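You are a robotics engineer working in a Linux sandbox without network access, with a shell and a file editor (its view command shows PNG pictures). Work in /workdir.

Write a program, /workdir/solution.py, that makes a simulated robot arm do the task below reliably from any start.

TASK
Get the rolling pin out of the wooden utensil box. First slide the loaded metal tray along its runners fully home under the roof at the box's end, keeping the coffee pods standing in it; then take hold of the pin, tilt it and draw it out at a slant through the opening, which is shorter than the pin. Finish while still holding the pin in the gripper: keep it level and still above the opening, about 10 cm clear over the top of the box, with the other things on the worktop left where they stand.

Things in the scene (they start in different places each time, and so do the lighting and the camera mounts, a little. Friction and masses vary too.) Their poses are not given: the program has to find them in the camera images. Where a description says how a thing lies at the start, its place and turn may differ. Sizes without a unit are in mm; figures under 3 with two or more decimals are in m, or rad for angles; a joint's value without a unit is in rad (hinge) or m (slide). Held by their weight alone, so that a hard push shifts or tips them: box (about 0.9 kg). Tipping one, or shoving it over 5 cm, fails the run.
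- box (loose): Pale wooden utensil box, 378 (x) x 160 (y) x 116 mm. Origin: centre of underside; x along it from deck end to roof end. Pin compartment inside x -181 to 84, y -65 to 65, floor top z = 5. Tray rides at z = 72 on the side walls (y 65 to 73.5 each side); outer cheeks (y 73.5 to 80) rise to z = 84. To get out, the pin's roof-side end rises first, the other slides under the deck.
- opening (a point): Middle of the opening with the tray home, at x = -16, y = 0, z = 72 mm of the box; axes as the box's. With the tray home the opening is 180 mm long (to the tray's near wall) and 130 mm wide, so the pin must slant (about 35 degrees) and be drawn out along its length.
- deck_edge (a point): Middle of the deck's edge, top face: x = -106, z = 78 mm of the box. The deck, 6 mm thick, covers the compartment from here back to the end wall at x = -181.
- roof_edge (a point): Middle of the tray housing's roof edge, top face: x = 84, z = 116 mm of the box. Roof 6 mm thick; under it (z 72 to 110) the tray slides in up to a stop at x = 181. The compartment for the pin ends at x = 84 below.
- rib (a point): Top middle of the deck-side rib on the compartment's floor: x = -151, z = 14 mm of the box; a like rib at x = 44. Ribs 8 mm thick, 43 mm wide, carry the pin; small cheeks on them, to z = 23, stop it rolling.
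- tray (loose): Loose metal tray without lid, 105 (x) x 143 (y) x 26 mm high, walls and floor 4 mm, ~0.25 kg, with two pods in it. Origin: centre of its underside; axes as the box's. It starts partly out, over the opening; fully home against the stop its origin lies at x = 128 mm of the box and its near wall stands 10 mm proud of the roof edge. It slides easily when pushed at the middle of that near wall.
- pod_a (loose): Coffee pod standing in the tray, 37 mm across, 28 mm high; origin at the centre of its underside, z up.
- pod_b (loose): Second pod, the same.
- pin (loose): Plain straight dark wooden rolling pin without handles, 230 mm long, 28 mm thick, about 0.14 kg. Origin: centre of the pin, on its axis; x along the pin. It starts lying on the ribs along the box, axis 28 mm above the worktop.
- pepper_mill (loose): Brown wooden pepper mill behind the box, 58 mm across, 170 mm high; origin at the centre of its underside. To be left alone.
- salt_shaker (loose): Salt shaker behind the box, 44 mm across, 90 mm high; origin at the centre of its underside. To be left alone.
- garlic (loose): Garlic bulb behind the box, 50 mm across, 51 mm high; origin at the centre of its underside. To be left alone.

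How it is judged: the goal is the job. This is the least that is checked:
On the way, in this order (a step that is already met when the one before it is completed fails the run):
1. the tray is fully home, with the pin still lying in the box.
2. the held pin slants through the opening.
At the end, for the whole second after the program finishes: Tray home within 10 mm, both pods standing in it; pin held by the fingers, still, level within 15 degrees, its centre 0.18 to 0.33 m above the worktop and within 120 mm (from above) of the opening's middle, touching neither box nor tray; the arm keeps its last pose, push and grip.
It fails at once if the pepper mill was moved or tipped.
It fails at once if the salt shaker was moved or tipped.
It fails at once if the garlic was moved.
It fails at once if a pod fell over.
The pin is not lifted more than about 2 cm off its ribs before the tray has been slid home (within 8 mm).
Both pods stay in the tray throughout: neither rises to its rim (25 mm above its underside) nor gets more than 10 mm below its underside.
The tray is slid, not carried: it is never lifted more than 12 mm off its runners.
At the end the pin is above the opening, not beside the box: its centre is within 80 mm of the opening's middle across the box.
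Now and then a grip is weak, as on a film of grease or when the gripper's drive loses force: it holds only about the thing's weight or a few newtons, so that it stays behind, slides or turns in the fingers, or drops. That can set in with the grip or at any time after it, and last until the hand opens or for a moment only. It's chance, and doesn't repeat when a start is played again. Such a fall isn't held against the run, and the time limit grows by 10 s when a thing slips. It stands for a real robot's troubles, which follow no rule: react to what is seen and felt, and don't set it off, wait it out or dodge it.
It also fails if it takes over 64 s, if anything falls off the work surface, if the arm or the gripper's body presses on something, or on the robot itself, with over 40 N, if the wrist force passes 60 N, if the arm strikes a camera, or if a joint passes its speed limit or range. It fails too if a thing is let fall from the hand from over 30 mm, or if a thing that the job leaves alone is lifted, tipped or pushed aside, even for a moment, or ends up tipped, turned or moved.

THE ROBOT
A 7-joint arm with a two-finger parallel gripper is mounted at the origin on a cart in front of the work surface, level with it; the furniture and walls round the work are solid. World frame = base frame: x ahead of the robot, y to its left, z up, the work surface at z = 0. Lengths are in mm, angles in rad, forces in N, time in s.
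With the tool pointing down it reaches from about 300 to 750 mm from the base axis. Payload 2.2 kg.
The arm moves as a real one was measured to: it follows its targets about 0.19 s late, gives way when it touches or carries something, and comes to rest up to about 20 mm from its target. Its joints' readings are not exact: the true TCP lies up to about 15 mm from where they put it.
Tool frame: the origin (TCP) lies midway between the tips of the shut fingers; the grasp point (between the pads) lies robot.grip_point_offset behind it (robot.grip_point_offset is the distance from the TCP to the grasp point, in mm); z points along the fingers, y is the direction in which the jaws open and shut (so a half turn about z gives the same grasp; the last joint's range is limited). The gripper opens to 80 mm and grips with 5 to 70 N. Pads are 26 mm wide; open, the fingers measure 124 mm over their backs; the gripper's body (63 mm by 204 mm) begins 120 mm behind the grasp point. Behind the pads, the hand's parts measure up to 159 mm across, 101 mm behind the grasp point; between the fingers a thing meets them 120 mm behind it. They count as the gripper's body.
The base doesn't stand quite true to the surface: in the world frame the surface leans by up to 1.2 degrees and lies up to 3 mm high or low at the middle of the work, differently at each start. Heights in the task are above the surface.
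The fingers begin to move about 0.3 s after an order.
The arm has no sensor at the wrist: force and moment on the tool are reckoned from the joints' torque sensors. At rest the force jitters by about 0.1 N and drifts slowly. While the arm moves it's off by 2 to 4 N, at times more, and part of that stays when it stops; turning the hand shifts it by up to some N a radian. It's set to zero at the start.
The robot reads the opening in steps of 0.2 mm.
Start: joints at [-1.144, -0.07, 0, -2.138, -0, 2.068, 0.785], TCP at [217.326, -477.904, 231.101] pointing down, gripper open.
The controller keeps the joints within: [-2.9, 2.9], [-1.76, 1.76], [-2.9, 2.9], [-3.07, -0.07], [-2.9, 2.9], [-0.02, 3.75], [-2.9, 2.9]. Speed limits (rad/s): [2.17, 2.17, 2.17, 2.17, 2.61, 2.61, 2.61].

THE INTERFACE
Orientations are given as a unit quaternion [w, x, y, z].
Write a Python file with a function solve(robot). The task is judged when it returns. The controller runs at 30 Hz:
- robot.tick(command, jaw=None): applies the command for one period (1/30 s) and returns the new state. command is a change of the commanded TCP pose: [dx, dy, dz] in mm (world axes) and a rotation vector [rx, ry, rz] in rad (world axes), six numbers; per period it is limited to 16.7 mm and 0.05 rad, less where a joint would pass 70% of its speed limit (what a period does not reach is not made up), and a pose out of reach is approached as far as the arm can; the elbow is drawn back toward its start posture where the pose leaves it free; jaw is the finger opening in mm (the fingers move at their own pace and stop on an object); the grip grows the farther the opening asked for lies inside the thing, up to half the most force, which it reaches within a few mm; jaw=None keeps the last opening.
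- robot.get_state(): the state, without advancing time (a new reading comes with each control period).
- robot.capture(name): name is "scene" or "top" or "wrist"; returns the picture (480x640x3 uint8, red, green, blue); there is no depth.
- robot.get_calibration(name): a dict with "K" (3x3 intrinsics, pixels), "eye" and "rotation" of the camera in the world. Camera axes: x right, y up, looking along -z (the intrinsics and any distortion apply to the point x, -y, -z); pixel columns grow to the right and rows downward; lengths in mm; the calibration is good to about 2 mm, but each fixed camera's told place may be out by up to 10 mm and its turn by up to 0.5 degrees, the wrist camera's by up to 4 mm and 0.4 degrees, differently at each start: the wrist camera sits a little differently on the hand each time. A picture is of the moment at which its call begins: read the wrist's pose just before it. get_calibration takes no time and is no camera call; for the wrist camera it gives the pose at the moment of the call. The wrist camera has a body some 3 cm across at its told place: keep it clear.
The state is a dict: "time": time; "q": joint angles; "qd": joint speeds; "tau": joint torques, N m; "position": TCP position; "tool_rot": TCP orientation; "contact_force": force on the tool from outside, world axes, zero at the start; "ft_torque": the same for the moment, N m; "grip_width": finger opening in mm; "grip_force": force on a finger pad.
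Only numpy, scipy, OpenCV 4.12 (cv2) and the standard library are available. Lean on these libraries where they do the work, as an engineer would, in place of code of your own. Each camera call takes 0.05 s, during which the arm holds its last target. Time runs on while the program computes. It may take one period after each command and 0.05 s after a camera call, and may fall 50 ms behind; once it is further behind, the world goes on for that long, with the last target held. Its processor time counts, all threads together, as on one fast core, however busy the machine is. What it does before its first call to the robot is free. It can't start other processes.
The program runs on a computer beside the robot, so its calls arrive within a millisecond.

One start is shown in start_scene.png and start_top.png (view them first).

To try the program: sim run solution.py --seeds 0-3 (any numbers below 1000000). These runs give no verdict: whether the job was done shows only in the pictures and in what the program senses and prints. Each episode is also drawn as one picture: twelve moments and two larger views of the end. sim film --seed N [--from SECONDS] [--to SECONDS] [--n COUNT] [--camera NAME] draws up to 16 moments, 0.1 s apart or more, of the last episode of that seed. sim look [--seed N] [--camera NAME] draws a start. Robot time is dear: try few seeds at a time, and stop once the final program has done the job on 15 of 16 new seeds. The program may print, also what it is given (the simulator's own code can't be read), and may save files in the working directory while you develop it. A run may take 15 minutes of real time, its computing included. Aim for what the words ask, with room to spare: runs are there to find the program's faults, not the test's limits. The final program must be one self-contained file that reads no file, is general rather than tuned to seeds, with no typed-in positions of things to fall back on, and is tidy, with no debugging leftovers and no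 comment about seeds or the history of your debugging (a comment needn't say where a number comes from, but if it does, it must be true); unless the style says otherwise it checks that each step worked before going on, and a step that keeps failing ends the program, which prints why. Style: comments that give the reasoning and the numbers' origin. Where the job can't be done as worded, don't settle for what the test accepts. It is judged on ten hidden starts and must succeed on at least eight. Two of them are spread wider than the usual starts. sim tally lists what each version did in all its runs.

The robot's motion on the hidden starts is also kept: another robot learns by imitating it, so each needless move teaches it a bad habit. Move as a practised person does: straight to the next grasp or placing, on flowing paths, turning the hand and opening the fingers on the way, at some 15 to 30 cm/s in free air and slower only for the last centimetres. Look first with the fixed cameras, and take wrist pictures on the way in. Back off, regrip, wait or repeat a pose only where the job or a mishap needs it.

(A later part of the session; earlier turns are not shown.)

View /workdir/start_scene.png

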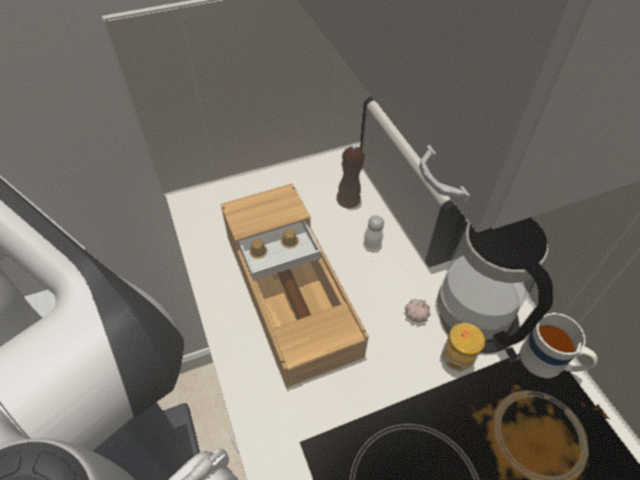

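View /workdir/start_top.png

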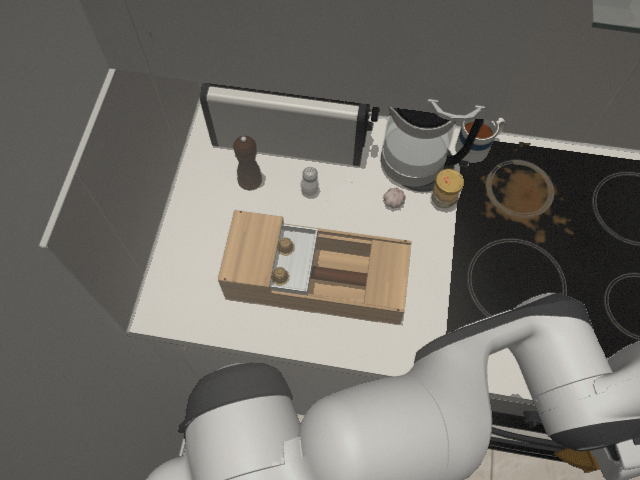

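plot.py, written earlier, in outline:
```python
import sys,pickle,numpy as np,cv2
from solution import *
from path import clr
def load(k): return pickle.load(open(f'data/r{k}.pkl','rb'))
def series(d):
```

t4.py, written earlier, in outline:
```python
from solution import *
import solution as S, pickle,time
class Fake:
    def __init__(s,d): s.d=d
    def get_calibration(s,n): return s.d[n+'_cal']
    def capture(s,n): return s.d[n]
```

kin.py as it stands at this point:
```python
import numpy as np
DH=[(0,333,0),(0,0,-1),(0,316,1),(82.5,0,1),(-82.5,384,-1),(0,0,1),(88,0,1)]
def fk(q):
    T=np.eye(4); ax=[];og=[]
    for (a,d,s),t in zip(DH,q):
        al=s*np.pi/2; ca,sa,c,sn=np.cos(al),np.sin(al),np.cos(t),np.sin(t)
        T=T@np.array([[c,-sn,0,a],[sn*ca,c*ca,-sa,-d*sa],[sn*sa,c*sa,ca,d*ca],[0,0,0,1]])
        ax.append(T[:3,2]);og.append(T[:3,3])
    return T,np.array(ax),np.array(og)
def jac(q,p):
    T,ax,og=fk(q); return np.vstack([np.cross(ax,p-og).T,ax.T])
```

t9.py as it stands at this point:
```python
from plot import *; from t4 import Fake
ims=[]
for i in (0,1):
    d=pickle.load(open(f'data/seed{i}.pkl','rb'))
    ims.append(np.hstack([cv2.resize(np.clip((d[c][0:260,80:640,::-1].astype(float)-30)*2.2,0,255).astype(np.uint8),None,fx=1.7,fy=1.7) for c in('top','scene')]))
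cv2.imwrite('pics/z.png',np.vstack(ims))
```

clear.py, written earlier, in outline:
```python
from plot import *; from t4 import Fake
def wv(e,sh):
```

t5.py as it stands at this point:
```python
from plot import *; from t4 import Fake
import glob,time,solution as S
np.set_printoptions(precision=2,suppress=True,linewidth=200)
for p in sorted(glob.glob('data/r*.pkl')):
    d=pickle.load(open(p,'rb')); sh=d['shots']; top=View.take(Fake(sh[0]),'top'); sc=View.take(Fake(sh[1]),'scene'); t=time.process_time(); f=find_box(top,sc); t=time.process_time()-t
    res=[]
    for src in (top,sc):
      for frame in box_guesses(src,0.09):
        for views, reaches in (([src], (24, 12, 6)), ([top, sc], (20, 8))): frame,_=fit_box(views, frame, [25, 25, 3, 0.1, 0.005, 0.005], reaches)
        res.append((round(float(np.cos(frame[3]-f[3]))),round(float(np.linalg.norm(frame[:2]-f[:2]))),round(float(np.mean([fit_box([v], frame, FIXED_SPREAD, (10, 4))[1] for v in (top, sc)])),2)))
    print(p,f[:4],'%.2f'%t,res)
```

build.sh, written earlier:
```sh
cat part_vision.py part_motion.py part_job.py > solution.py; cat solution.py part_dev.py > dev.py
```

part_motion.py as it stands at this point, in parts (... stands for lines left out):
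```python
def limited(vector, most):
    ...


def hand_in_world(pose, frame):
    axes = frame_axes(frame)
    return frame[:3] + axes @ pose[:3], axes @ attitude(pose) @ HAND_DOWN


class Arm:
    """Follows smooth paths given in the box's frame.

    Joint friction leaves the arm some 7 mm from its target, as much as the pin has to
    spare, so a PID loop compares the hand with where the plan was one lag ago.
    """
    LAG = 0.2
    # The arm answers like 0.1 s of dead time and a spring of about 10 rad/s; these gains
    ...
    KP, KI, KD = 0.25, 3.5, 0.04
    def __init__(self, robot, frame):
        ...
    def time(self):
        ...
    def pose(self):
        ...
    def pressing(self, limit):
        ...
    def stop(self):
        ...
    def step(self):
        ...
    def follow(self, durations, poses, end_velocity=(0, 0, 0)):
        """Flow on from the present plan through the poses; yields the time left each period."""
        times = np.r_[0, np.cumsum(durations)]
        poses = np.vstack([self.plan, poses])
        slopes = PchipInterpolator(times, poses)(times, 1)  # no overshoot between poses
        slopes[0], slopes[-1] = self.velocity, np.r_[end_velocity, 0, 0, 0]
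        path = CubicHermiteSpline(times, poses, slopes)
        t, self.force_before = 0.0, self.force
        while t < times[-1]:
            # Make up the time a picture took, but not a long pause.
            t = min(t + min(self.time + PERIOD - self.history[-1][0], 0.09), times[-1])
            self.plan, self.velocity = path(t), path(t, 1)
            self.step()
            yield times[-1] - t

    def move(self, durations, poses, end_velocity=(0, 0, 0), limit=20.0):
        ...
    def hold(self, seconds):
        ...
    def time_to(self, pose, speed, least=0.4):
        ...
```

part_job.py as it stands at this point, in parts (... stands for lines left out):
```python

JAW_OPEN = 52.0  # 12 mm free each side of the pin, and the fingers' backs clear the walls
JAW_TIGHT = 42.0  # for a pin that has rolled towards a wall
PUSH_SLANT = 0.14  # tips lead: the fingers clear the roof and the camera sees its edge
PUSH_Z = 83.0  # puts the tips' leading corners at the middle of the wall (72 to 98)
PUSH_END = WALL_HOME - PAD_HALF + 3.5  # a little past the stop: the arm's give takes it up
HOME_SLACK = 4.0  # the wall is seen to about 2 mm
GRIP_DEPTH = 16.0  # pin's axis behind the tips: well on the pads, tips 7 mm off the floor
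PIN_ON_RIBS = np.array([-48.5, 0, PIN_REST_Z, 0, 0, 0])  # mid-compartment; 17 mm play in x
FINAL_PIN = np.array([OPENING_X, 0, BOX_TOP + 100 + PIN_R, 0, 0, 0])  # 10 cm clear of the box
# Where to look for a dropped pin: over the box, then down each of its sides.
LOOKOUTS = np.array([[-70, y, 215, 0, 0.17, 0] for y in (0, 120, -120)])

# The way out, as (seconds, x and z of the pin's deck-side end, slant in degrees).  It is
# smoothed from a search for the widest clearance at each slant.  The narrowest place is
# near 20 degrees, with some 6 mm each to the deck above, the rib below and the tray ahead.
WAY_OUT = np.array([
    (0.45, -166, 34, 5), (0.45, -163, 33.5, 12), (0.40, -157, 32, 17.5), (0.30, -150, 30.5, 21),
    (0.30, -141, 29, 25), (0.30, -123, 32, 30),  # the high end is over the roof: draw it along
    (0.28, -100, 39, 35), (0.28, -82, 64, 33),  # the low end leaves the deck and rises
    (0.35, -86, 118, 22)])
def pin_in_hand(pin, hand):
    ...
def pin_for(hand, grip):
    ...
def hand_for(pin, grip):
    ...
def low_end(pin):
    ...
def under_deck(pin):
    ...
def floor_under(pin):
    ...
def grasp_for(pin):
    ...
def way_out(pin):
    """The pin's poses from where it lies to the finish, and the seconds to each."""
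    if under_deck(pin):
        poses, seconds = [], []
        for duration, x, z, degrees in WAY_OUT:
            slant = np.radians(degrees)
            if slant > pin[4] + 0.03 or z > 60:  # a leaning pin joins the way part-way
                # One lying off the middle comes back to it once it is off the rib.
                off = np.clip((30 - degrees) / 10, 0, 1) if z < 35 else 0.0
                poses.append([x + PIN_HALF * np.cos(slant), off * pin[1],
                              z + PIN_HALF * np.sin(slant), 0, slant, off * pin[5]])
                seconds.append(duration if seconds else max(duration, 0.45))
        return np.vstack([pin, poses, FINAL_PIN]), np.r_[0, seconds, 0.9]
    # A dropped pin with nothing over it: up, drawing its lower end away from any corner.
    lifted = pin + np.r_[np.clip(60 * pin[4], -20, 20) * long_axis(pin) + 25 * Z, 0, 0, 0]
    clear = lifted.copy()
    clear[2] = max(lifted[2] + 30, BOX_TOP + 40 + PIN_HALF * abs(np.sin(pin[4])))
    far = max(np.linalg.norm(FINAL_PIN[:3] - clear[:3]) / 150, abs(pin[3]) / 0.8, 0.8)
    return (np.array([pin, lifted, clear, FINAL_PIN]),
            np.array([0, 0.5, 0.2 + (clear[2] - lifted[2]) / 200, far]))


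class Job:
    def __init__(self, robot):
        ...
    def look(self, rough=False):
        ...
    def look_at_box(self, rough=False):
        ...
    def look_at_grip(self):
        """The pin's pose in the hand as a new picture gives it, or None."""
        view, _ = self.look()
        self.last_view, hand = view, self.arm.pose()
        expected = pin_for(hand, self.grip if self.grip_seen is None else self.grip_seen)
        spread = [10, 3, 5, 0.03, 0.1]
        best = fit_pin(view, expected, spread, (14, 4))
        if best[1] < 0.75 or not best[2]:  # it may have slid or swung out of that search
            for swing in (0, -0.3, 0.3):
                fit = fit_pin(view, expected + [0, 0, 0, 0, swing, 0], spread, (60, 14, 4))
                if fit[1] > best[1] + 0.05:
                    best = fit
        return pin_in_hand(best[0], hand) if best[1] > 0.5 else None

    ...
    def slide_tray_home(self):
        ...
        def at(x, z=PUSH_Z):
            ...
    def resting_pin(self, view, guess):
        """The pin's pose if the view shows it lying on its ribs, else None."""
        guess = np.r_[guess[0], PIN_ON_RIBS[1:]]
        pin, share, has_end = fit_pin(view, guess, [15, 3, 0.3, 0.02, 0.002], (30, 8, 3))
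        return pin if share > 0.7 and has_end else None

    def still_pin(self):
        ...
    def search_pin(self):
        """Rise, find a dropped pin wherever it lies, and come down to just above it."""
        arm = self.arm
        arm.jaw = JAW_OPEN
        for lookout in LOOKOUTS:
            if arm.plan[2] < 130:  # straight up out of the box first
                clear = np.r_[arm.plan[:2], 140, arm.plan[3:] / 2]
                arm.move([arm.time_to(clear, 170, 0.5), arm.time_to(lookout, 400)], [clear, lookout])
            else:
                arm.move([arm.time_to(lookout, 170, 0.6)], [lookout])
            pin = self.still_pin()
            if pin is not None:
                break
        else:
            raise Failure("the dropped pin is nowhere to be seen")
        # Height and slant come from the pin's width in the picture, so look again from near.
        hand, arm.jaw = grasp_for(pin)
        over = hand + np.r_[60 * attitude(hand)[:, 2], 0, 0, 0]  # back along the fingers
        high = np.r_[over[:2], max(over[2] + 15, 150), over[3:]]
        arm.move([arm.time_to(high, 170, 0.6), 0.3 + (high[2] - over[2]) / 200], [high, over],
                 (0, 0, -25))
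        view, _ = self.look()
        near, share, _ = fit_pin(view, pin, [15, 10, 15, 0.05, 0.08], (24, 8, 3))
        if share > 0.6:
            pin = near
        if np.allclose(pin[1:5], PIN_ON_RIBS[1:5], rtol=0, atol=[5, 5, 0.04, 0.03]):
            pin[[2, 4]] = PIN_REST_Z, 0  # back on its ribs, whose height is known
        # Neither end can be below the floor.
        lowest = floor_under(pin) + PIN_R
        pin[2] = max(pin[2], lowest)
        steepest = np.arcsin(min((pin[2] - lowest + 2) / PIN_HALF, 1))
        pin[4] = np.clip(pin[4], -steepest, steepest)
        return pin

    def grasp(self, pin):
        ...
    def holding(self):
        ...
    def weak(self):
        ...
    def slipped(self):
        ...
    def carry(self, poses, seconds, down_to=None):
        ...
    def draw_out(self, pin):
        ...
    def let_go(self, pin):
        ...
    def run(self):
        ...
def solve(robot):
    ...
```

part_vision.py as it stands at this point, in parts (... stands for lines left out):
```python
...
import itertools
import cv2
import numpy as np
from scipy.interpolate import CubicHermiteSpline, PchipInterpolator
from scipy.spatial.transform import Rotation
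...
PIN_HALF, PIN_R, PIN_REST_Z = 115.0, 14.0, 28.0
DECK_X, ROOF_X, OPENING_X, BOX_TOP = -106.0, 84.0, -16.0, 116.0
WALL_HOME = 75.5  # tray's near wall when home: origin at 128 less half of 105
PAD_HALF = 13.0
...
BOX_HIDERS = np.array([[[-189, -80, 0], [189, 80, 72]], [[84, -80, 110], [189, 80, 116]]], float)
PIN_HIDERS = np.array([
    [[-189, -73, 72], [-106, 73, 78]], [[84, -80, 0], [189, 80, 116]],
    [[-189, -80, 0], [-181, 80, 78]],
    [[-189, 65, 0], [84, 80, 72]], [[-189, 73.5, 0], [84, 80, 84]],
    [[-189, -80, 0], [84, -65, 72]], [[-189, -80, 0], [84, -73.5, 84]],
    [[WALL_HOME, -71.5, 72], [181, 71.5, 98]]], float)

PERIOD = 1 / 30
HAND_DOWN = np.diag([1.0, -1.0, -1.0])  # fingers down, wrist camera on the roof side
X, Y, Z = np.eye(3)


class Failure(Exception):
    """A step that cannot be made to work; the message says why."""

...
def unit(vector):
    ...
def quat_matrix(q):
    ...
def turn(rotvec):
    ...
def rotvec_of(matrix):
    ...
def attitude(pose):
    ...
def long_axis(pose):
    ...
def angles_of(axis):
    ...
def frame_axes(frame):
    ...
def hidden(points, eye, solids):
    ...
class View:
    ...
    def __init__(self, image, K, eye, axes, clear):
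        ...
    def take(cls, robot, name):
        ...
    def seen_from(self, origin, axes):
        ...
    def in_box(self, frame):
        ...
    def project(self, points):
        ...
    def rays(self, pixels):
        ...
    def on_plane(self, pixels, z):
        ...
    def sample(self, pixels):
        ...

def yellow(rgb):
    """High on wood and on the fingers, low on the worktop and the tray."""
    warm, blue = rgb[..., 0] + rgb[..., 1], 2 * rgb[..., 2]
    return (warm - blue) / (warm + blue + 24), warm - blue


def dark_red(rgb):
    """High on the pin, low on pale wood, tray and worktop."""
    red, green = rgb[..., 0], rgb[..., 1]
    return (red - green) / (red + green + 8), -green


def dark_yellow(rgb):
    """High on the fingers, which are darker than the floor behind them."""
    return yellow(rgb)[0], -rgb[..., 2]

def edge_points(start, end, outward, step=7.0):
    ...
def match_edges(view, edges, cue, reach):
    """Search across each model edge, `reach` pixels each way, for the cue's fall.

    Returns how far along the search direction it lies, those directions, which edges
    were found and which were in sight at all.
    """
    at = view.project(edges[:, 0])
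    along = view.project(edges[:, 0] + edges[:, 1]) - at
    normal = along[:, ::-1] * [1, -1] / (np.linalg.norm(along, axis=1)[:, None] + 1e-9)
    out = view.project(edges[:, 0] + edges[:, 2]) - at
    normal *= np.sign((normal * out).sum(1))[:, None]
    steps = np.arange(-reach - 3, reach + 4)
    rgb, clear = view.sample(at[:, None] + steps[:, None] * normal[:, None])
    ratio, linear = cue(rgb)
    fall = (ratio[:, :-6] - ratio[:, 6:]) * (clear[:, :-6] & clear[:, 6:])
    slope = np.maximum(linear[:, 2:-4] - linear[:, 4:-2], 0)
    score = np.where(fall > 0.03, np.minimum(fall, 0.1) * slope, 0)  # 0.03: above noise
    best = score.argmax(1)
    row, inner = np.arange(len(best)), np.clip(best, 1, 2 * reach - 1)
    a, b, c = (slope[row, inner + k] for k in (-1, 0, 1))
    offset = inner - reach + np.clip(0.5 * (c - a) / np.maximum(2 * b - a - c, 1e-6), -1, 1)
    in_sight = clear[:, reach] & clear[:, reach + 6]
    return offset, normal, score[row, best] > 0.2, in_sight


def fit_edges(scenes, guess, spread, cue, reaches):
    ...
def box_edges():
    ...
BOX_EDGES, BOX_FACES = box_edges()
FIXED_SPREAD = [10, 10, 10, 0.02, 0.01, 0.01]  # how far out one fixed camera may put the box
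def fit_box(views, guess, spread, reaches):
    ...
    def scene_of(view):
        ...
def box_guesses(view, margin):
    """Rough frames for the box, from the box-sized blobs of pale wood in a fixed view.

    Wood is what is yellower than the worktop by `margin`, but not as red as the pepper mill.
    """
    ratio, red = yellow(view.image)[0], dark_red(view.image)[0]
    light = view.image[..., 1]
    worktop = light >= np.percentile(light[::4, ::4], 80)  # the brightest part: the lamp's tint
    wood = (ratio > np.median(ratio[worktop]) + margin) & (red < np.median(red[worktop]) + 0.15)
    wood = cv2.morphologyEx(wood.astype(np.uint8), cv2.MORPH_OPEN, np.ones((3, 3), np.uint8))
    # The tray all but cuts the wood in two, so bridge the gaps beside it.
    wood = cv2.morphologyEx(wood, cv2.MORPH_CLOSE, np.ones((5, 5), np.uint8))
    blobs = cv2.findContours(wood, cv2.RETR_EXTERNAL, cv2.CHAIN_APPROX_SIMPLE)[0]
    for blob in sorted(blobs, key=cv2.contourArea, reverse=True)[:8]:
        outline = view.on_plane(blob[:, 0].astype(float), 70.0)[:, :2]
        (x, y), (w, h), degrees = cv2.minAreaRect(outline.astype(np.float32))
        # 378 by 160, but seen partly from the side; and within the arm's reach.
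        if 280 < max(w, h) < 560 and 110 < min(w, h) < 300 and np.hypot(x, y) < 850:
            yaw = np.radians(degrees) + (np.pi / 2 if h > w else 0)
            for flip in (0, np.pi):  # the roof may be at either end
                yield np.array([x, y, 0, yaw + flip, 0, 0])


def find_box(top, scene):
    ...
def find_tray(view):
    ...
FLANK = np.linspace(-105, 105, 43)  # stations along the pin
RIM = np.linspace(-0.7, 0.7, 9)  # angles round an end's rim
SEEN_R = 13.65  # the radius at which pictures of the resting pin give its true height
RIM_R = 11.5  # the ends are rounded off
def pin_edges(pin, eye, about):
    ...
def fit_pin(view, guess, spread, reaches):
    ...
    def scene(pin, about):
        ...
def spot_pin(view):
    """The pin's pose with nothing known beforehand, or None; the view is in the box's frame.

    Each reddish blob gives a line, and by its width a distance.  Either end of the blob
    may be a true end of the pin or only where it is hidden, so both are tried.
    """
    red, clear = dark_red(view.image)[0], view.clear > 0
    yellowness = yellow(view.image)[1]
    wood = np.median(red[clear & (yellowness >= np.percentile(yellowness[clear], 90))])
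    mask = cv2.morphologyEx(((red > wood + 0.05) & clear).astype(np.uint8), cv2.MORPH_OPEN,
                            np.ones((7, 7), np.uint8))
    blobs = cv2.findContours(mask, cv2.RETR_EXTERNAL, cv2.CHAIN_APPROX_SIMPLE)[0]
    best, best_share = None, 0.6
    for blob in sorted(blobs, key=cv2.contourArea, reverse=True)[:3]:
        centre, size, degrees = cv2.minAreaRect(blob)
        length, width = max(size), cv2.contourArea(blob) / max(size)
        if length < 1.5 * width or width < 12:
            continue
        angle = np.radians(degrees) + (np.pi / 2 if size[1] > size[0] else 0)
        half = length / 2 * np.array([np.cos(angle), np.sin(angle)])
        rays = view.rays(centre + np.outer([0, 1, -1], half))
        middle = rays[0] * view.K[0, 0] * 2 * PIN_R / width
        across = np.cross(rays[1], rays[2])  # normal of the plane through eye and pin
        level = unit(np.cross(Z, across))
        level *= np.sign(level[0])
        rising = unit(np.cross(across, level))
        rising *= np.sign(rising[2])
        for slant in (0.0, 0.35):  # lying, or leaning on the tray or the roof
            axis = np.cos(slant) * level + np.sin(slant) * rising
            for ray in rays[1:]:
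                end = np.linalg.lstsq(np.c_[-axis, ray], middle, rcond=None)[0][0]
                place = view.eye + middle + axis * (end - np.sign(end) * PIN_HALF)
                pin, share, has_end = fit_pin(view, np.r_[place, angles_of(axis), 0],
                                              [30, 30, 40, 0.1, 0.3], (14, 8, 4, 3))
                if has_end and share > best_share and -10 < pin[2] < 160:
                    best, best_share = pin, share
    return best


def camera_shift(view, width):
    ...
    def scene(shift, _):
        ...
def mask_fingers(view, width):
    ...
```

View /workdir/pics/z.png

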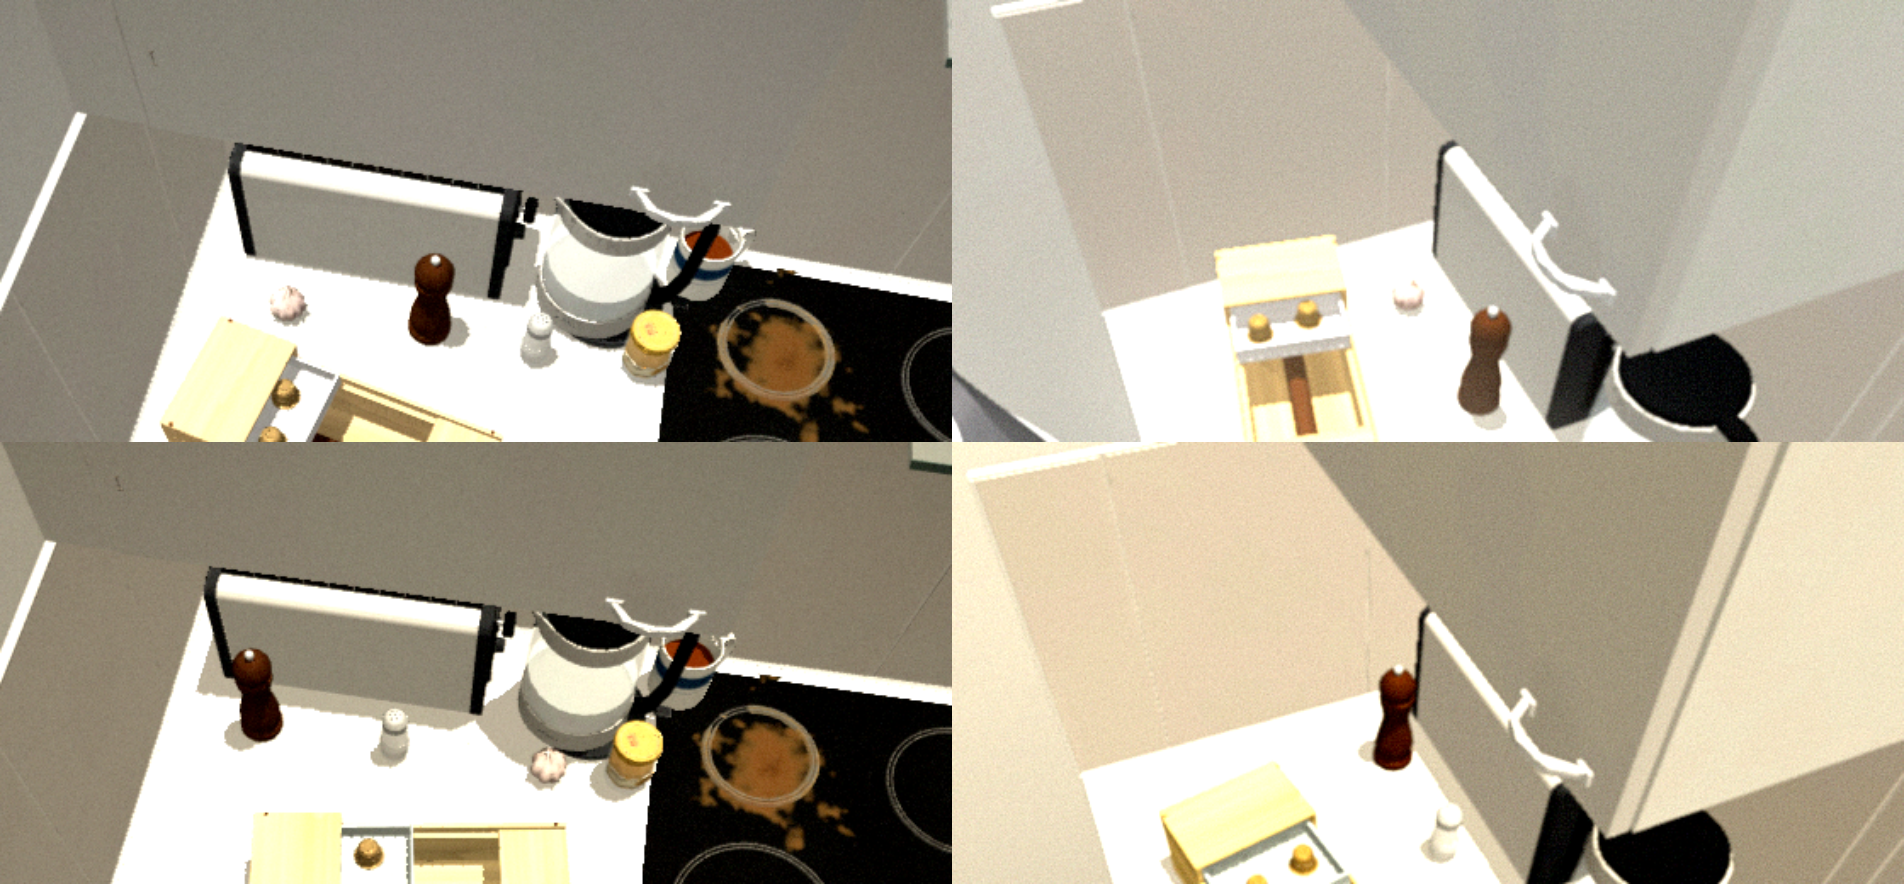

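```bash
cd /workdir; cat > t9.py <<'E'
from plot import *; from t4 import Fake; from kin import *
import glob
np.set_printoptions(precision=0,suppress=True,linewidth=200)
data={0:dict(h=[((640,190),(1549,216)),((722,205),(1606,288)),((680,221),(1548,268)),((750,230),(1648,350))],et=[(87,113),(560,198)],es=[(1343,0),(1615,345)]),
1:dict(h=[((615,602),(1526,694)),((697,613),(1585,768)),((655,631),(1528,752))],et=[(57,541),(540,612)],es=[(1305,442),(1595,828)])}
for i,D in data.items():
    d=pickle.load(open(f'data/seed{i}.pkl','rb')); T,S=View.take(Fake(d),'top'),View.take(Fake(d),'scene')
    rt=lambda p:T.rays(np.array([[80+p[0]/1.7,(p[1]-442*i)/1.7]]))[0]; rs=lambda p:S.rays(np.array([[80+(p[0]-952)/1.7,(p[1]-442*i)/1.7]]))[0]
    for a,b in D['h']:
        x=np.linalg.lstsq(np.c_[rt(a),-rs(b)],S.eye-T.eye,rcond=None)[0]; print('handle',T.eye+x[0]*rt(a),S.eye+x[1]*rs(b))
    n=np.cross(*[rs(p) for p in D['es']])
    for p in D['et']: r=rt(p); print('edge',T.eye+r*((S.eye-T.eye)@n)/(r@n))
for p in sorted(glob.glob('data/r*.pkl')):
    L=pickle.load(open(p,'rb'))['log']; O=[]
    for l in L:
        T,ax,og=fk(l['q']); O.append(np.r_[l['time'],og[6],og[6]-80*ax[6]])
    O=np.array(O); hi=O[O[:,6]>440]; print(p,L[-1]['frame'][:2],hi[hi[:,4].argmax()],'last',O[-1])
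E
python3 t9.py
```

```text
handle [ 639. -208.  487.] [ 638. -208.  486.]
handle [ 640. -283.  482.] [ 639. -283.  480.]
handle [ 618. -248.  479.] [ 616. -248.  477.]
handle [ 649. -318.  442.] [ 656. -318.  448.]
edge [618. 303. 500.]
edge [ 615. -139.  487.]
handle [ 647. -193.  461.] [ 656. -192.  467.]
handle [ 651. -268.  456.] [ 659. -267.  462.]
handle [ 631. -233.  448.] [ 637. -232.  453.]
edge [714. 394. 351.]
edge [ 721. -129.  332.]
data/r11184.pkl [457.  20.] [  6. 458.  24. 394. 456.  20. 474.] last [ 12. 446.   8. 529. 445.   8. 609.]
data/r13292.pkl [495.   8.] [  11.  518. -138.  377.  522. -181.  444.] last [ 12. 488.   6. 529. 487.   7. 609.]
data/r14486.pkl [508.  -1.] [  6. 510.   0. 391. 508.  -4. 471.] last [ 16. 499. -13. 527. 498. -12. 607.]
data/r18118.pkl [558.  44.] [ 14. 576. -61. 468. 574. -81. 546.] last [ 20. 562.  47. 533. 563.  50. 613.]
data/r20549.pkl [471.  86.] [ 12. 490. -33. 405. 488. -71. 475.] last [ 21. 461.  77. 530. 459.  79. 610.]
data/r20609.pkl [532.  44.] [ 14. 575. -37. 487. 592. -46. 564.] last [ 14. 575. -37. 487. 592. -46. 564.]
data/r21264.pkl [507. -51.] [  17.  529. -181.  383.  534. -222.  451.] last [ 18. 502. -51. 528. 501. -48. 608.]
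data/r3478.pkl [537.  97.] [  6. 542. 102. 396. 541.  98. 476.] last [ 19. 533.  93. 532. 533.  95. 612.]
data/r3521.pkl [461. -89.] [  11.  486. -241.  376.  491. -284.  443.] last [ 13. 457. -95. 529. 457. -93. 609.]
data/r5896.pkl [530.  69.] [  6. 536.  72. 396. 535.  67. 476.] last [ 14. 523.  52. 531. 523.  52. 611.]
```

```bash
cd /workdir; python3 - <<'E'
def rep(a,b):
    global s
    assert s.count(a)==1,a
    s=s.replace(a,b)
s=open('part_motion.py').read()
rep('''class Arm:
''','''def clear_of_cupboard(pose, frame):
    """The pose, rolled back about the grasp point if need be to keep the wrist off the cupboard.

    A wall cupboard overhangs the worktop.  Triangulated from the fixed cameras, its handle
    comes to about 615 mm ahead of the base and its underside is about 445 mm up.  The
    wrist's housing ends some 390 mm behind the tips and is some 60 mm in radius; 30 mm more
    is left for the arm's errors.  The pin being round, the roll does not matter to it.
    """
    position, tool = hand_in_world(pose, frame)
    wrist = position - 390 * tool[:, 2]
    top = wrist[2] + 50 * np.hypot(*tool[:2, 2])
    excess = wrist[0] - (615 - 60 - 30) - 6 * max(425 - top, 0)  # lower down it passes under
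    if excess <= 0 or abs(tool[0, 1]) < 0.5:
        return pose
    rolled = np.array(pose, float)
    rolled[5] -= excess / (390 * tool[0, 1])
    rolled[:3] += GRIP_DEPTH * (attitude(pose) - attitude(rolled))[:, 2]
    return rolled


class Arm:
''')
rep("np.vstack([self.plan, poses])","np.vstack([self.plan] + [clear_of_cupboard(pose, self.frame) for pose in poses])")
open('part_motion.py','w').write(s)
s=open('part_job.py').read()
g="GRIP_DEPTH = 16.0  # pin's axis behind the tips: well on the pads, tips 7 mm off the floor\n"
rep(g,"")
rep('''# Where to look for a dropped pin: over the box, then down each of its sides.
LOOKOUTS = np.array([[-70, y, 215, 0, 0.17, 0] for y in (0, 120, -120)])
''','')
rep('''        for lookout in LOOKOUTS:
''','''        front = -np.sign(frame_axes(arm.frame)[0, 1])  # the box's side that faces the robot
        for y in (0, 120 * front):  # over the box, then down its front, which can hide the pin
            lookout = np.array([-70, y, 205, 0, 0.17, 0])
''')
rep('''            raise Failure("the dropped pin is nowhere to be seen")
''','''            raise Failure("the dropped pin is nowhere to be seen")
        if pin[1] * front < -80:
            raise Failure("the pin has fallen behind the box, among the things to be left alone")
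''')
rep('''                # One lying off the middle comes back to it once it is off the rib.
''','''                # One lying beside the ribs stays just clear of their cheeks until it is past.
''')
rep("off * pin[1],","off * np.clip(pin[1], -33, 33),")
open('part_job.py','w').write(s)
s=open('part_vision.py').read()
rep("PERIOD = 1 / 30\n",g+"PERIOD = 1 / 30\n")
open('part_vision.py','w').write(s)
E
sh build.sh; echo '{"20609":[3.0,0.6,31,35,7]}' > inject.json; sim run dev.py --seeds 3-4
sed 's/(615 - 60 - 30)/(615 - 60 - 30 - 85)/' dev.py > dev_far.py; sim run dev_far.py --seeds 1; python3 plot.py 18118 21264; python3 t9.py | tail -10
```

View /workdir/pics/z.png

```text
seed 3: ran (29.72 s, 0.16 s of it while the program computed)
  peaks (forces smoothed over 0.04 s; joint_speed as a share of its limit): {'wrist_N': 9.55, 'joint_speed': 0.43}
  printed:
    key 20609
      6.92 slide_tray_home 75.5 
      6.92 resting_pin [-45.2   -0.37  28.01  -0.01   0.     0.  ] 
      8.41 grasp [-44.51   0.09  28.28   0.01  -0.    -0.  ] [ 1.59  0.   16.67  0.   -0.    0.  ]
      11.69 carry ('lost', 8) [ 1.59  0.   16.67  0.   -0.    0.  ]
    pin lost on the way out; taking it afresh
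      14.21 search_pin [-41.07  50.79  19.    -0.02   0.02   0.  ] 
      16.39 grasp [-36.32  38.1   19.91  -0.02   0.02   0.35] [3.99 0.   9.38 0.   0.   0.  ]
      17.23 carry ('slipped', 1) [ 4.7   0.    7.88  0.   -0.09  0.  ]
    pin slipped on the way out; taking it afresh
      18.16 carry ('done', 2) [ 4.7   0.    7.88  0.   -0.09  0.  ]
      18.74 resting_pin None 
      21.79 search_pin [-35.06  34.44  19.     0.01   0.02   0.  ] 
      23.98 grasp [-32.79  35.72  19.45   0.     0.02   0.29] [ 2.1  0.   7.4  0.  -0.   0. ]
      28.36 carry ('done', 10) [ 2.1  0.   7.4  0.  -0.   0. ]
    done: the tray is home and the pin is held level over the opening
seed 4: ran (16.07 s, 0.06 s of it while the program computed)
  peaks (forces smoothed over 0.04 s; joint_speed as a share of its limit): {'wrist_N': 3.26, 'joint_speed': 0.42}
  printed:
    key 18118
      6.39 slide_tray_home 75.5 
      6.39 resting_pin None 
      9.07 search_pin [-42.54   0.1   27.55   0.     0.05   0.  ] 
      10.39 grasp [-41.02  -2.57  27.57  -0.     0.05  -0.  ] [ 0.66  0.   17.15  0.   -0.    0.  ]
      14.78 carry ('done', 10) [ 0.66  0.   17.15  0.   -0.    0.  ]
    done: the tray is home and the pin is held level over the opening
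seed 3 drawn, picture: /workdir/pics/film_40_3.png
seed 4 drawn, picture: /workdir/pics/film_40_4.png
2 run
seed 1: ran (14.2 s)
  peaks (forces smoothed over 0.04 s; joint_speed as a share of its limit): {'wrist_N': 2.04, 'joint_speed': 0.41}
  printed:
    key 21264
      6.97 slide_tray_home 74.5 
      6.97 resting_pin [-52.07  -0.03  28.01  -0.     0.     0.  ] 
      8.52 grasp [-51.63  -2.67  30.84  -0.    -0.     0.01] [ 1.02  0.   18.41  0.   -0.    0.  ]
      12.90 carry ('done', 10) [ 1.02  0.   18.41  0.   -0.    0.  ]
    done: the tray is home and the pin is held level over the opening
seed 1 drawn, picture: /workdir/pics/film_41_1.png
1 run
data/r11184.pkl [457.  20.] [  6. 458.  24. 394. 456.  20. 474.] last [ 12. 446.   8. 529. 445.   8. 609.]
data/r13292.pkl [495.   8.] [  11.  518. -138.  377.  522. -181.  444.] last [ 12. 488.   6. 529. 487.   7. 609.]
data/r14486.pkl [508.  -1.] [  6. 510.   0. 391. 508.  -4. 471.] last [ 16. 499. -13. 527. 498. -12. 607.]
data/r18118.pkl [558.  45.] [  6. 540.  43. 391. 533.  42. 471.] last [ 15. 531.  47. 532. 526.  50. 612.]
data/r20549.pkl [471.  86.] [ 12. 490. -33. 405. 488. -71. 475.] last [ 21. 461.  77. 530. 459.  79. 610.]
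data/r20609.pkl [538.  42.] [ 19. 574.  -8. 368. 593. -11. 445.] last [ 28. 519.  36. 535. 516.  38. 615.]
data/r21264.pkl [514. -51.] [  7. 473. -92. 362. 461. -93. 441.] last [ 13. 456. -64. 522. 439. -64. 601.]
data/r3478.pkl [537.  97.] [  6. 542. 102. 396. 541.  98. 476.] last [ 19. 533.  93. 532. 533.  95. 612.]
data/r3521.pkl [461. -89.] [  11.  486. -241.  376.  491. -284.  443.] last [ 13. 457. -95. 529. 457. -93. 609.]
data/r5896.pkl [530.  69.] [  6. 536.  72. 396. 535.  67. 476.] last [ 14. 523.  52. 531. 523.  52. 611.]
```

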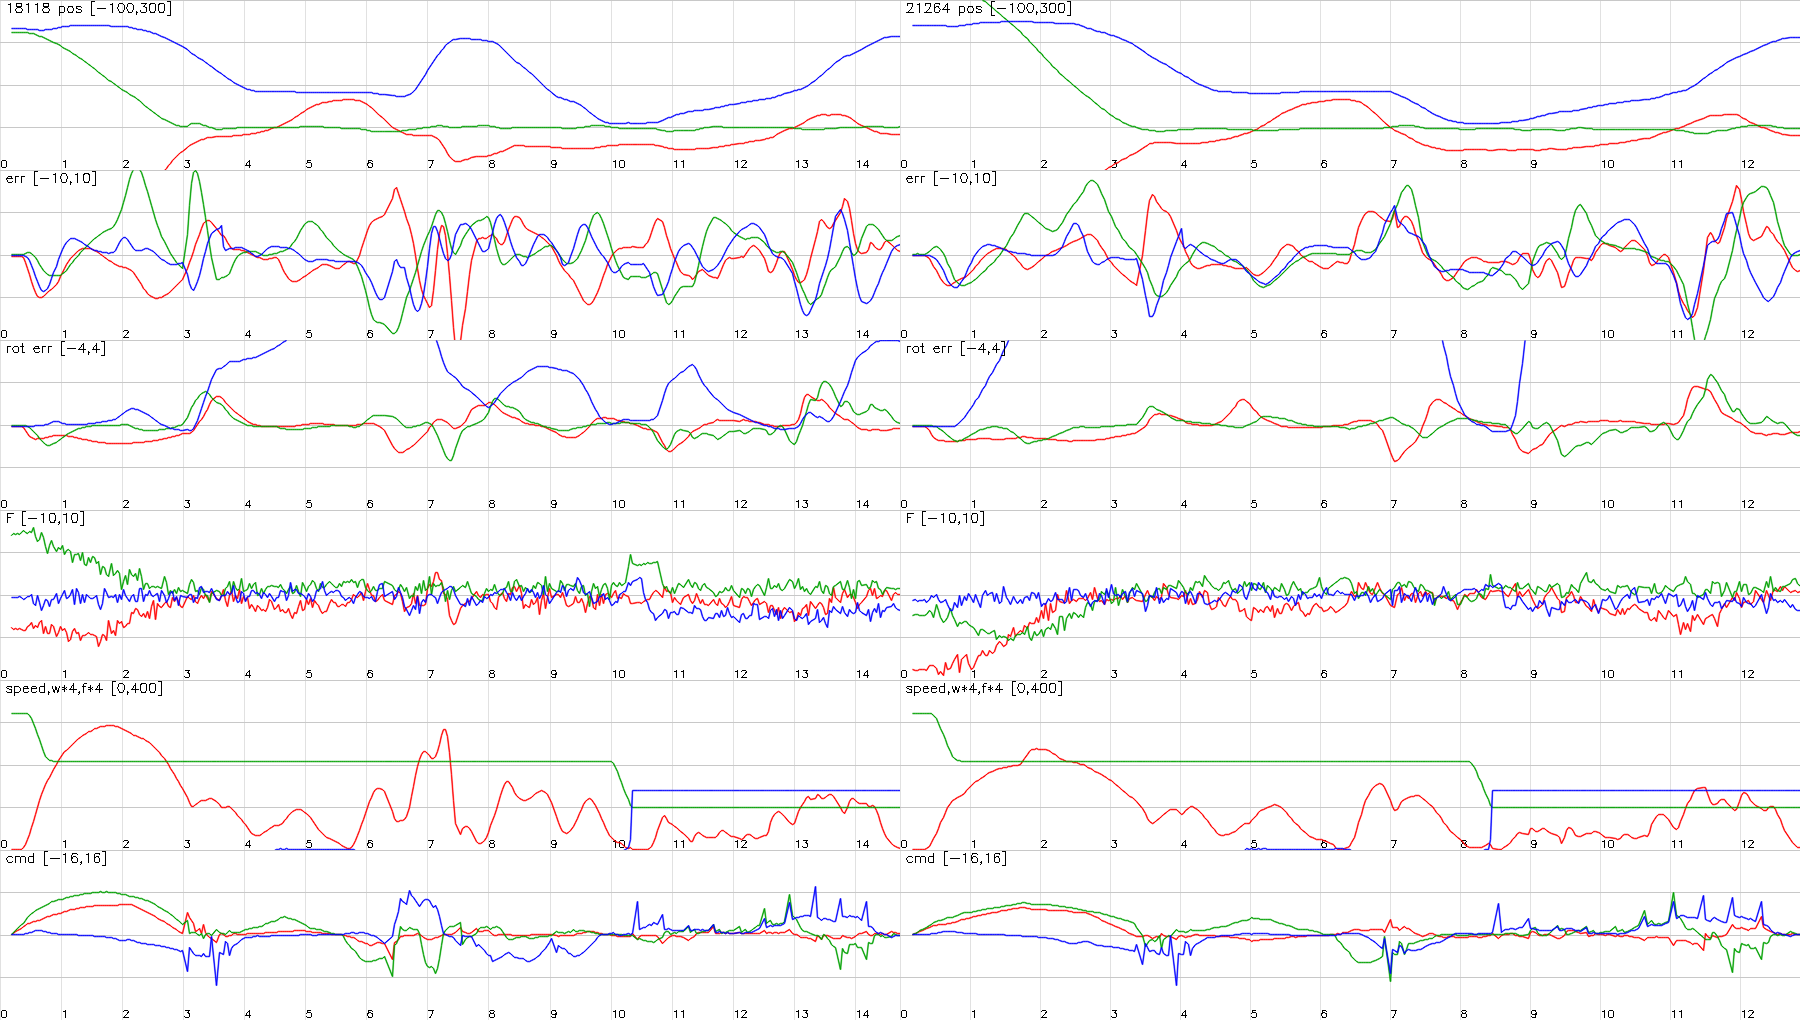

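```bash
cd /workdir; cat > t10.py <<'E'
from clear import *
import glob,solution as SS
np.set_printoptions(precision=2,suppress=True,linewidth=200)
ims=[]
for p in sorted(glob.glob('data/r*.pkl')):
    S=pickle.load(open(p,'rb'))['shots']; e=S[2]; s=e['state']; sh=camera_shift(View.take(Fake(e),'wrist').seen_from(s['position'],quat_matrix(s['tool_rot'])),s['grip_width'])
    w=wv(S[5],sh); f,bs=fit_box([w],S[5]['frame'],[5,5,2,.01,.003,.003],(16,4)); v=w.in_box(f)
    R=[fit_pin(v,PIN_ON_RIBS+[dx,0,0,0,0,0],[15,3,.3,.02,.002],(30,8,3)) for dx in (0,-10,10,-18,18)]
    print(p,'%.2f'%bs,[(round(float(r[0][0]),1),round(float(r[1]),2),bool(r[2])) for r in R])
    im=cv2.resize(v.image[:,:,::-1].astype(np.uint8),None,fx=4,fy=4,interpolation=cv2.INTER_CUBIC)
    for u in v.project(pin_edges(R[0][0],v.eye,R[0][0])[:,0]): cv2.circle(im,tuple(((u+.5)*4).astype(int)),1,(0,255,0),-1)
    u=(v.project(np.array([65.,0,40]))*4).astype(int); ims.append(im[u[1]-160:u[1]+240,u[0]-180:u[0]+180])
while len(ims)%5: ims.append(ims[0]*0)
cv2.imwrite('pics/z.png',np.vstack([np.hstack(ims[i:i+5]) for i in range(0,len(ims),5)]))
E
python3 t10.py
```

View /workdir/pics/z.png

```text
data/r11184.pkl 0.86 [(-47.1, 1.0, True), (-47.2, 1.0, True), (-47.1, 1.0, True), (-47.2, 1.0, True), (-30.5, 0.93, False)]
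data/r13292.pkl 0.86 [(-40.2, 1.0, True), (-40.2, 1.0, True), (-40.2, 1.0, True), (-40.2, 1.0, True), (-30.5, 0.95, False)]
data/r14486.pkl 0.81 [(-50.0, 1.0, True), (-50.0, 1.0, True), (-38.5, 0.95, False), (-50.0, 1.0, True), (-30.5, 0.93, False)]
data/r18118.pkl 0.93 [(-48.5, 0.88, False), (-58.5, 1.0, False), (-38.5, 1.0, False), (-66.5, 0.88, False), (-30.5, 0.95, False)]
data/r20549.pkl 0.81 [(-42.2, 1.0, True), (-42.2, 1.0, True), (-42.1, 1.0, True), (-66.5, 0.89, False), (-30.5, 0.95, False)]
data/r20609.pkl 0.87 [(-45.2, 1.0, True), (-45.2, 1.0, True), (-45.2, 1.0, True), (-45.2, 1.0, True), (-30.6, 0.95, False)]
data/r21264.pkl 1.00 [(-52.1, 1.0, True), (-52.1, 1.0, True), (-52.1, 1.0, True), (-52.1, 1.0, True), (-30.5, 0.91, False)]
data/r3478.pkl 0.99 [(-43.5, 1.0, True), (-43.5, 1.0, True), (-43.5, 1.0, True), (-66.5, 0.88, False), (-30.5, 0.95, False)]
data/r3521.pkl 0.96 [(-41.9, 0.98, True), (-41.9, 0.98, True), (-41.8, 0.98, True), (-66.5, 0.89, False), (-30.5, 0.94, False)]
data/r5896.pkl 0.87 [(-44.8, 0.99, True), (-44.8, 0.99, True), (-38.5, 0.97, False), (-44.8, 0.99, True), (-30.5, 0.94, False)]
```

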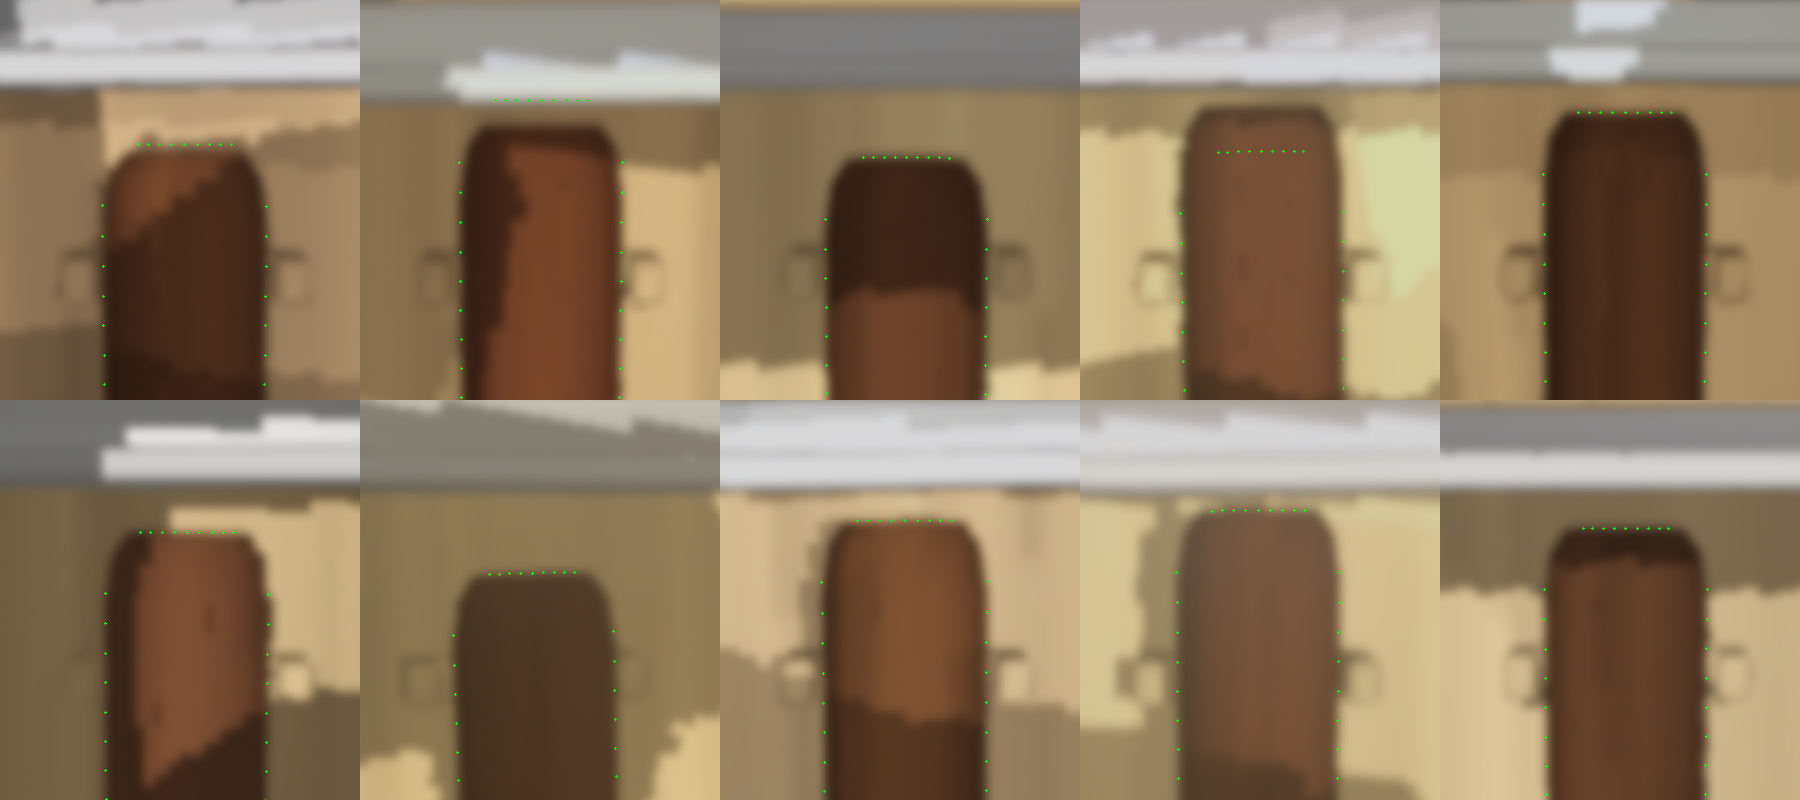

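```bash
cd /workdir; python3 - <<'E'
def rep(a,b):
    global s
    assert s.count(a)==1,a
    s=s.replace(a,b)
s=open('part_vision.py').read()
rep('''def dark_red(rgb):
    """High on the pin, low on pale wood, tray and worktop."""
    red, green = rgb[..., 0], rgb[..., 1]
    return (red - green) / (red + green + 8), -green
''','''def redness(rgb):
    """About 0.15 to 0.35 on the pin, under 0.12 on pale wood, near 0 on tray and worktop."""
    return (rgb[..., 0] - rgb[..., 1]) / (rgb[..., 0] + rgb[..., 1] + 8)


def dark_red(rgb):
    """High on the pin.  Squared, so that a step from wood to tray cannot pass for its edge."""
    return 6 * np.maximum(redness(rgb), 0) ** 2, -rgb[..., 1]
''')
rep("np.minimum(fall, 0.1)","np.minimum(fall, 0.3)")
s=s.replace("dark_red(view.image)[0]","redness(view.image)")
open('part_vision.py','w').write(s)
s=open('part_job.py').read()
rep('''        pin, share, has_end = fit_pin(view, guess, [15, 3, 0.3, 0.02, 0.002], (30, 8, 3))
        return pin if share > 0.7 and has_end else None
''','''        # The tray may hide its end; the picture taken on gripping looks under the tray.
        pin, share, _ = fit_pin(view, guess, [15, 3, 0.3, 0.02, 0.002], (30, 8, 3))
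        return pin if share > 0.7 else None
''')
rep('''                if fit[1] > best[1] + 0.05:
''','''                if fit[1] + 0.1 * fit[2] > best[1] + 0.1 * best[2] + 0.05:
''')
open('part_job.py','w').write(s)
E
sh build.sh; python3 t10.py; python3 t7.py | cut -c1-45; python3 t5.py | cut -c1-110
cat > t11.py <<'E'
from clear import *
np.set_printoptions(precision=2,suppress=True,linewidth=200)
import glob
for p in sorted(glob.glob('data/r*.pkl')):
    S=pickle.load(open(p,'rb'))['shots']; e=S[2]; s=e['state']; sh=camera_shift(View.take(Fake(e),'wrist').seen_from(s['position'],quat_matrix(s['tool_rot'])),s['grip_width'])
    for e in S[6:]:
        if e['state']['grip_width']>45 and e['state']['position'][2]>170:
            w=wv(e,sh); print(p,sh,spot_pin(w.in_box(fit_box([w],e['frame'],[20,20,10,.03,.012,.012],(48,14,4))[0])))
    L=pickle.load(open(p,'rb'))['log']
E
python3 t11.py
```

```text
data/r11184.pkl 0.86 [(-47.4, 1.0, True), (-47.4, 1.0, True), (-47.4, 1.0, True), (-47.4, 1.0, True), (-30.5, 0.93, False)]
data/r13292.pkl 0.86 [(-44.1, 1.0, True), (-44.1, 1.0, True), (-44.1, 1.0, True), (-44.1, 1.0, True), (-30.5, 0.95, False)]
data/r14486.pkl 0.81 [(-50.0, 1.0, True), (-50.0, 1.0, True), (-38.5, 0.95, False), (-50.0, 1.0, True), (-30.5, 0.93, False)]
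data/r18118.pkl 0.96 [(-41.2, 0.99, True), (-41.2, 0.99, True), (-41.2, 0.99, True), (-66.5, 0.88, False), (-30.5, 0.95, False)]
data/r20549.pkl 0.81 [(-42.2, 1.0, True), (-42.2, 1.0, True), (-42.1, 1.0, True), (-66.5, 0.89, False), (-30.5, 0.95, False)]
data/r20609.pkl 0.87 [(-45.2, 1.0, True), (-45.2, 1.0, True), (-45.2, 1.0, True), (-45.2, 1.0, True), (-30.6, 0.95, False)]
data/r21264.pkl 1.00 [(-52.1, 1.0, True), (-52.1, 1.0, True), (-52.1, 1.0, True), (-52.1, 1.0, True), (-30.5, 0.91, False)]
data/r3478.pkl 0.99 [(-43.5, 1.0, True), (-43.5, 1.0, True), (-43.5, 1.0, True), (-66.5, 0.88, False), (-30.5, 0.95, False)]
data/r3521.pkl 0.95 [(-41.9, 0.98, True), (-41.9, 0.98, True), (-41.8, 0.98, True), (-66.5, 0.89, False), (-30.5, 0.94, False)]
data/r5896.pkl 0.87 [(-44.8, 1.0, True), (-44.8, 1.0, True), (-38.5, 0.97, False), (-44.8, 1.0, True), (-30.5, 0.95, False)]
data/r11184.pkl [0.48 1.01 0.02 0.02] [0.42 0
data/r13292.pkl [0.24 0.88 0.01 0.08] [2.68 0
data/r14486.pkl [1.46 1.85 0.02 0.14] [1.36 1
data/r18118.pkl [0.82 1.59 0.01 0.08] [0.73 0
data/r20549.pkl [2.18 3.25 0.05 0.14] [2.17 5
data/r20609.pkl [2.24 4.68 0.09 0.03] [1.81 4
data/r21264.pkl [1.71 1.37 0.06 0.18] [0.49 0
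data/r3478.pkl [0.44 0.77 0.02 0.11] [1.   0.
data/r3521.pkl [0.3  0.52 0.02 0.07] [0.39 0.
data/r5896.pkl [0.33 1.21 0.01 0.  ] [0.36 0.
data/r11184.pkl [444.83  26.78   4.42   1.45] 0.06 [(1, 0, 0.99), (-1, 2, 0.65), (1, 0, 0.99), (-1, 2, 0.65)]
data/r13292.pkl [493.04  10.51  -2.83   1.68] 0.06 [(1, 0, 0.86), (-1, 4, 0.51), (1, 1, 0.86), (-1, 4, 0.5)]
data/r14486.pkl [490.55  13.19   2.95   1.41] 0.06 [(1, 0, 0.97), (-1, 2, 0.6), (1, 0, 0.97), (-1, 115, 0.41)]
data/r18118.pkl [535.65  56.06  -2.3    1.4 ] 0.06 [(1, 0, 0.95), (-1, 1, 0.61), (1, 1, 0.95), (-1, 1, 0.6)]
data/r20549.pkl [450.47  94.37  -2.39   1.48] 0.07 [(1, 0, 0.99), (-1, 1, 0.61), (1, 0, 0.99), (-1, 0, 0.61)]
data/r20609.pkl [520.98  49.21  -2.37   1.6 ] 0.07 [(1, 0, 0.89), (-1, 2, 0.51), (1, 0, 0.89), (-1, 9, 0.51)]
data/r21264.pkl [506.73 -28.14 -12.61   1.75] 0.06 [(1, 0, 0.95), (-1, 7, 0.56), (1, 0, 0.95), (-1, 7, 0.57)]
data/r3478.pkl [526.6  107.38  -2.98   1.52] 0.05 [(1, 0, 0.94), (-1, 1, 0.56), (1, 0, 0.94), (-1, 2, 0.56)]
data/r3521.pkl [448.47 -78.19   5.31   1.67] 0.07 [(1, 0, 0.96), (-1, 6, 0.59), (1, 1, 0.96), (-1, 6, 0.58)]
data/r5896.pkl [516.28  74.6   12.98   1.37] 0.08 [(1, 0, 0.91), (-1, 7, 0.6), (1, 2, 0.92), (-1, 102, 0.41)]
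data/r18118.pkl [-0.96  1.08 -2.25] [-43.81  -0.29  24.42  -0.     0.08   0.  ]
data/r18118.pkl [-0.96  1.08 -2.25] [-43.69  -0.15  24.9    0.     0.08   0.  ]
data/r20549.pkl [-2.67  0.   -0.56] [-40.4  -38.39  13.34   0.01  -0.02   0.  ]
data/r20549.pkl [-2.67  0.   -0.56] [-40.25 -38.55  12.25   0.01   0.     0.  ]
data/r20609.pkl [0.05 1.02 2.19] [-39.48  50.71  11.14  -0.02   0.24   0.  ]
data/r20609.pkl [0.05 1.02 2.19] [-41.35  50.43  16.41  -0.03   0.24   0.  ]
data/r20609.pkl [0.05 1.02 2.19] [-36.4   34.15  16.15   0.01   0.12   0.  ]
data/r20609.pkl [0.05 1.02 2.19] [-36.08  34.55  15.01   0.     0.14   0.  ]
data/r3478.pkl [ 0.5  -0.17  3.27] [-31.94  26.24  61.43   0.     0.44   0.  ]
data/r3478.pkl [ 0.5  -0.17  3.27] [-38.3   26.23  54.7    0.     0.32   0.  ]
```

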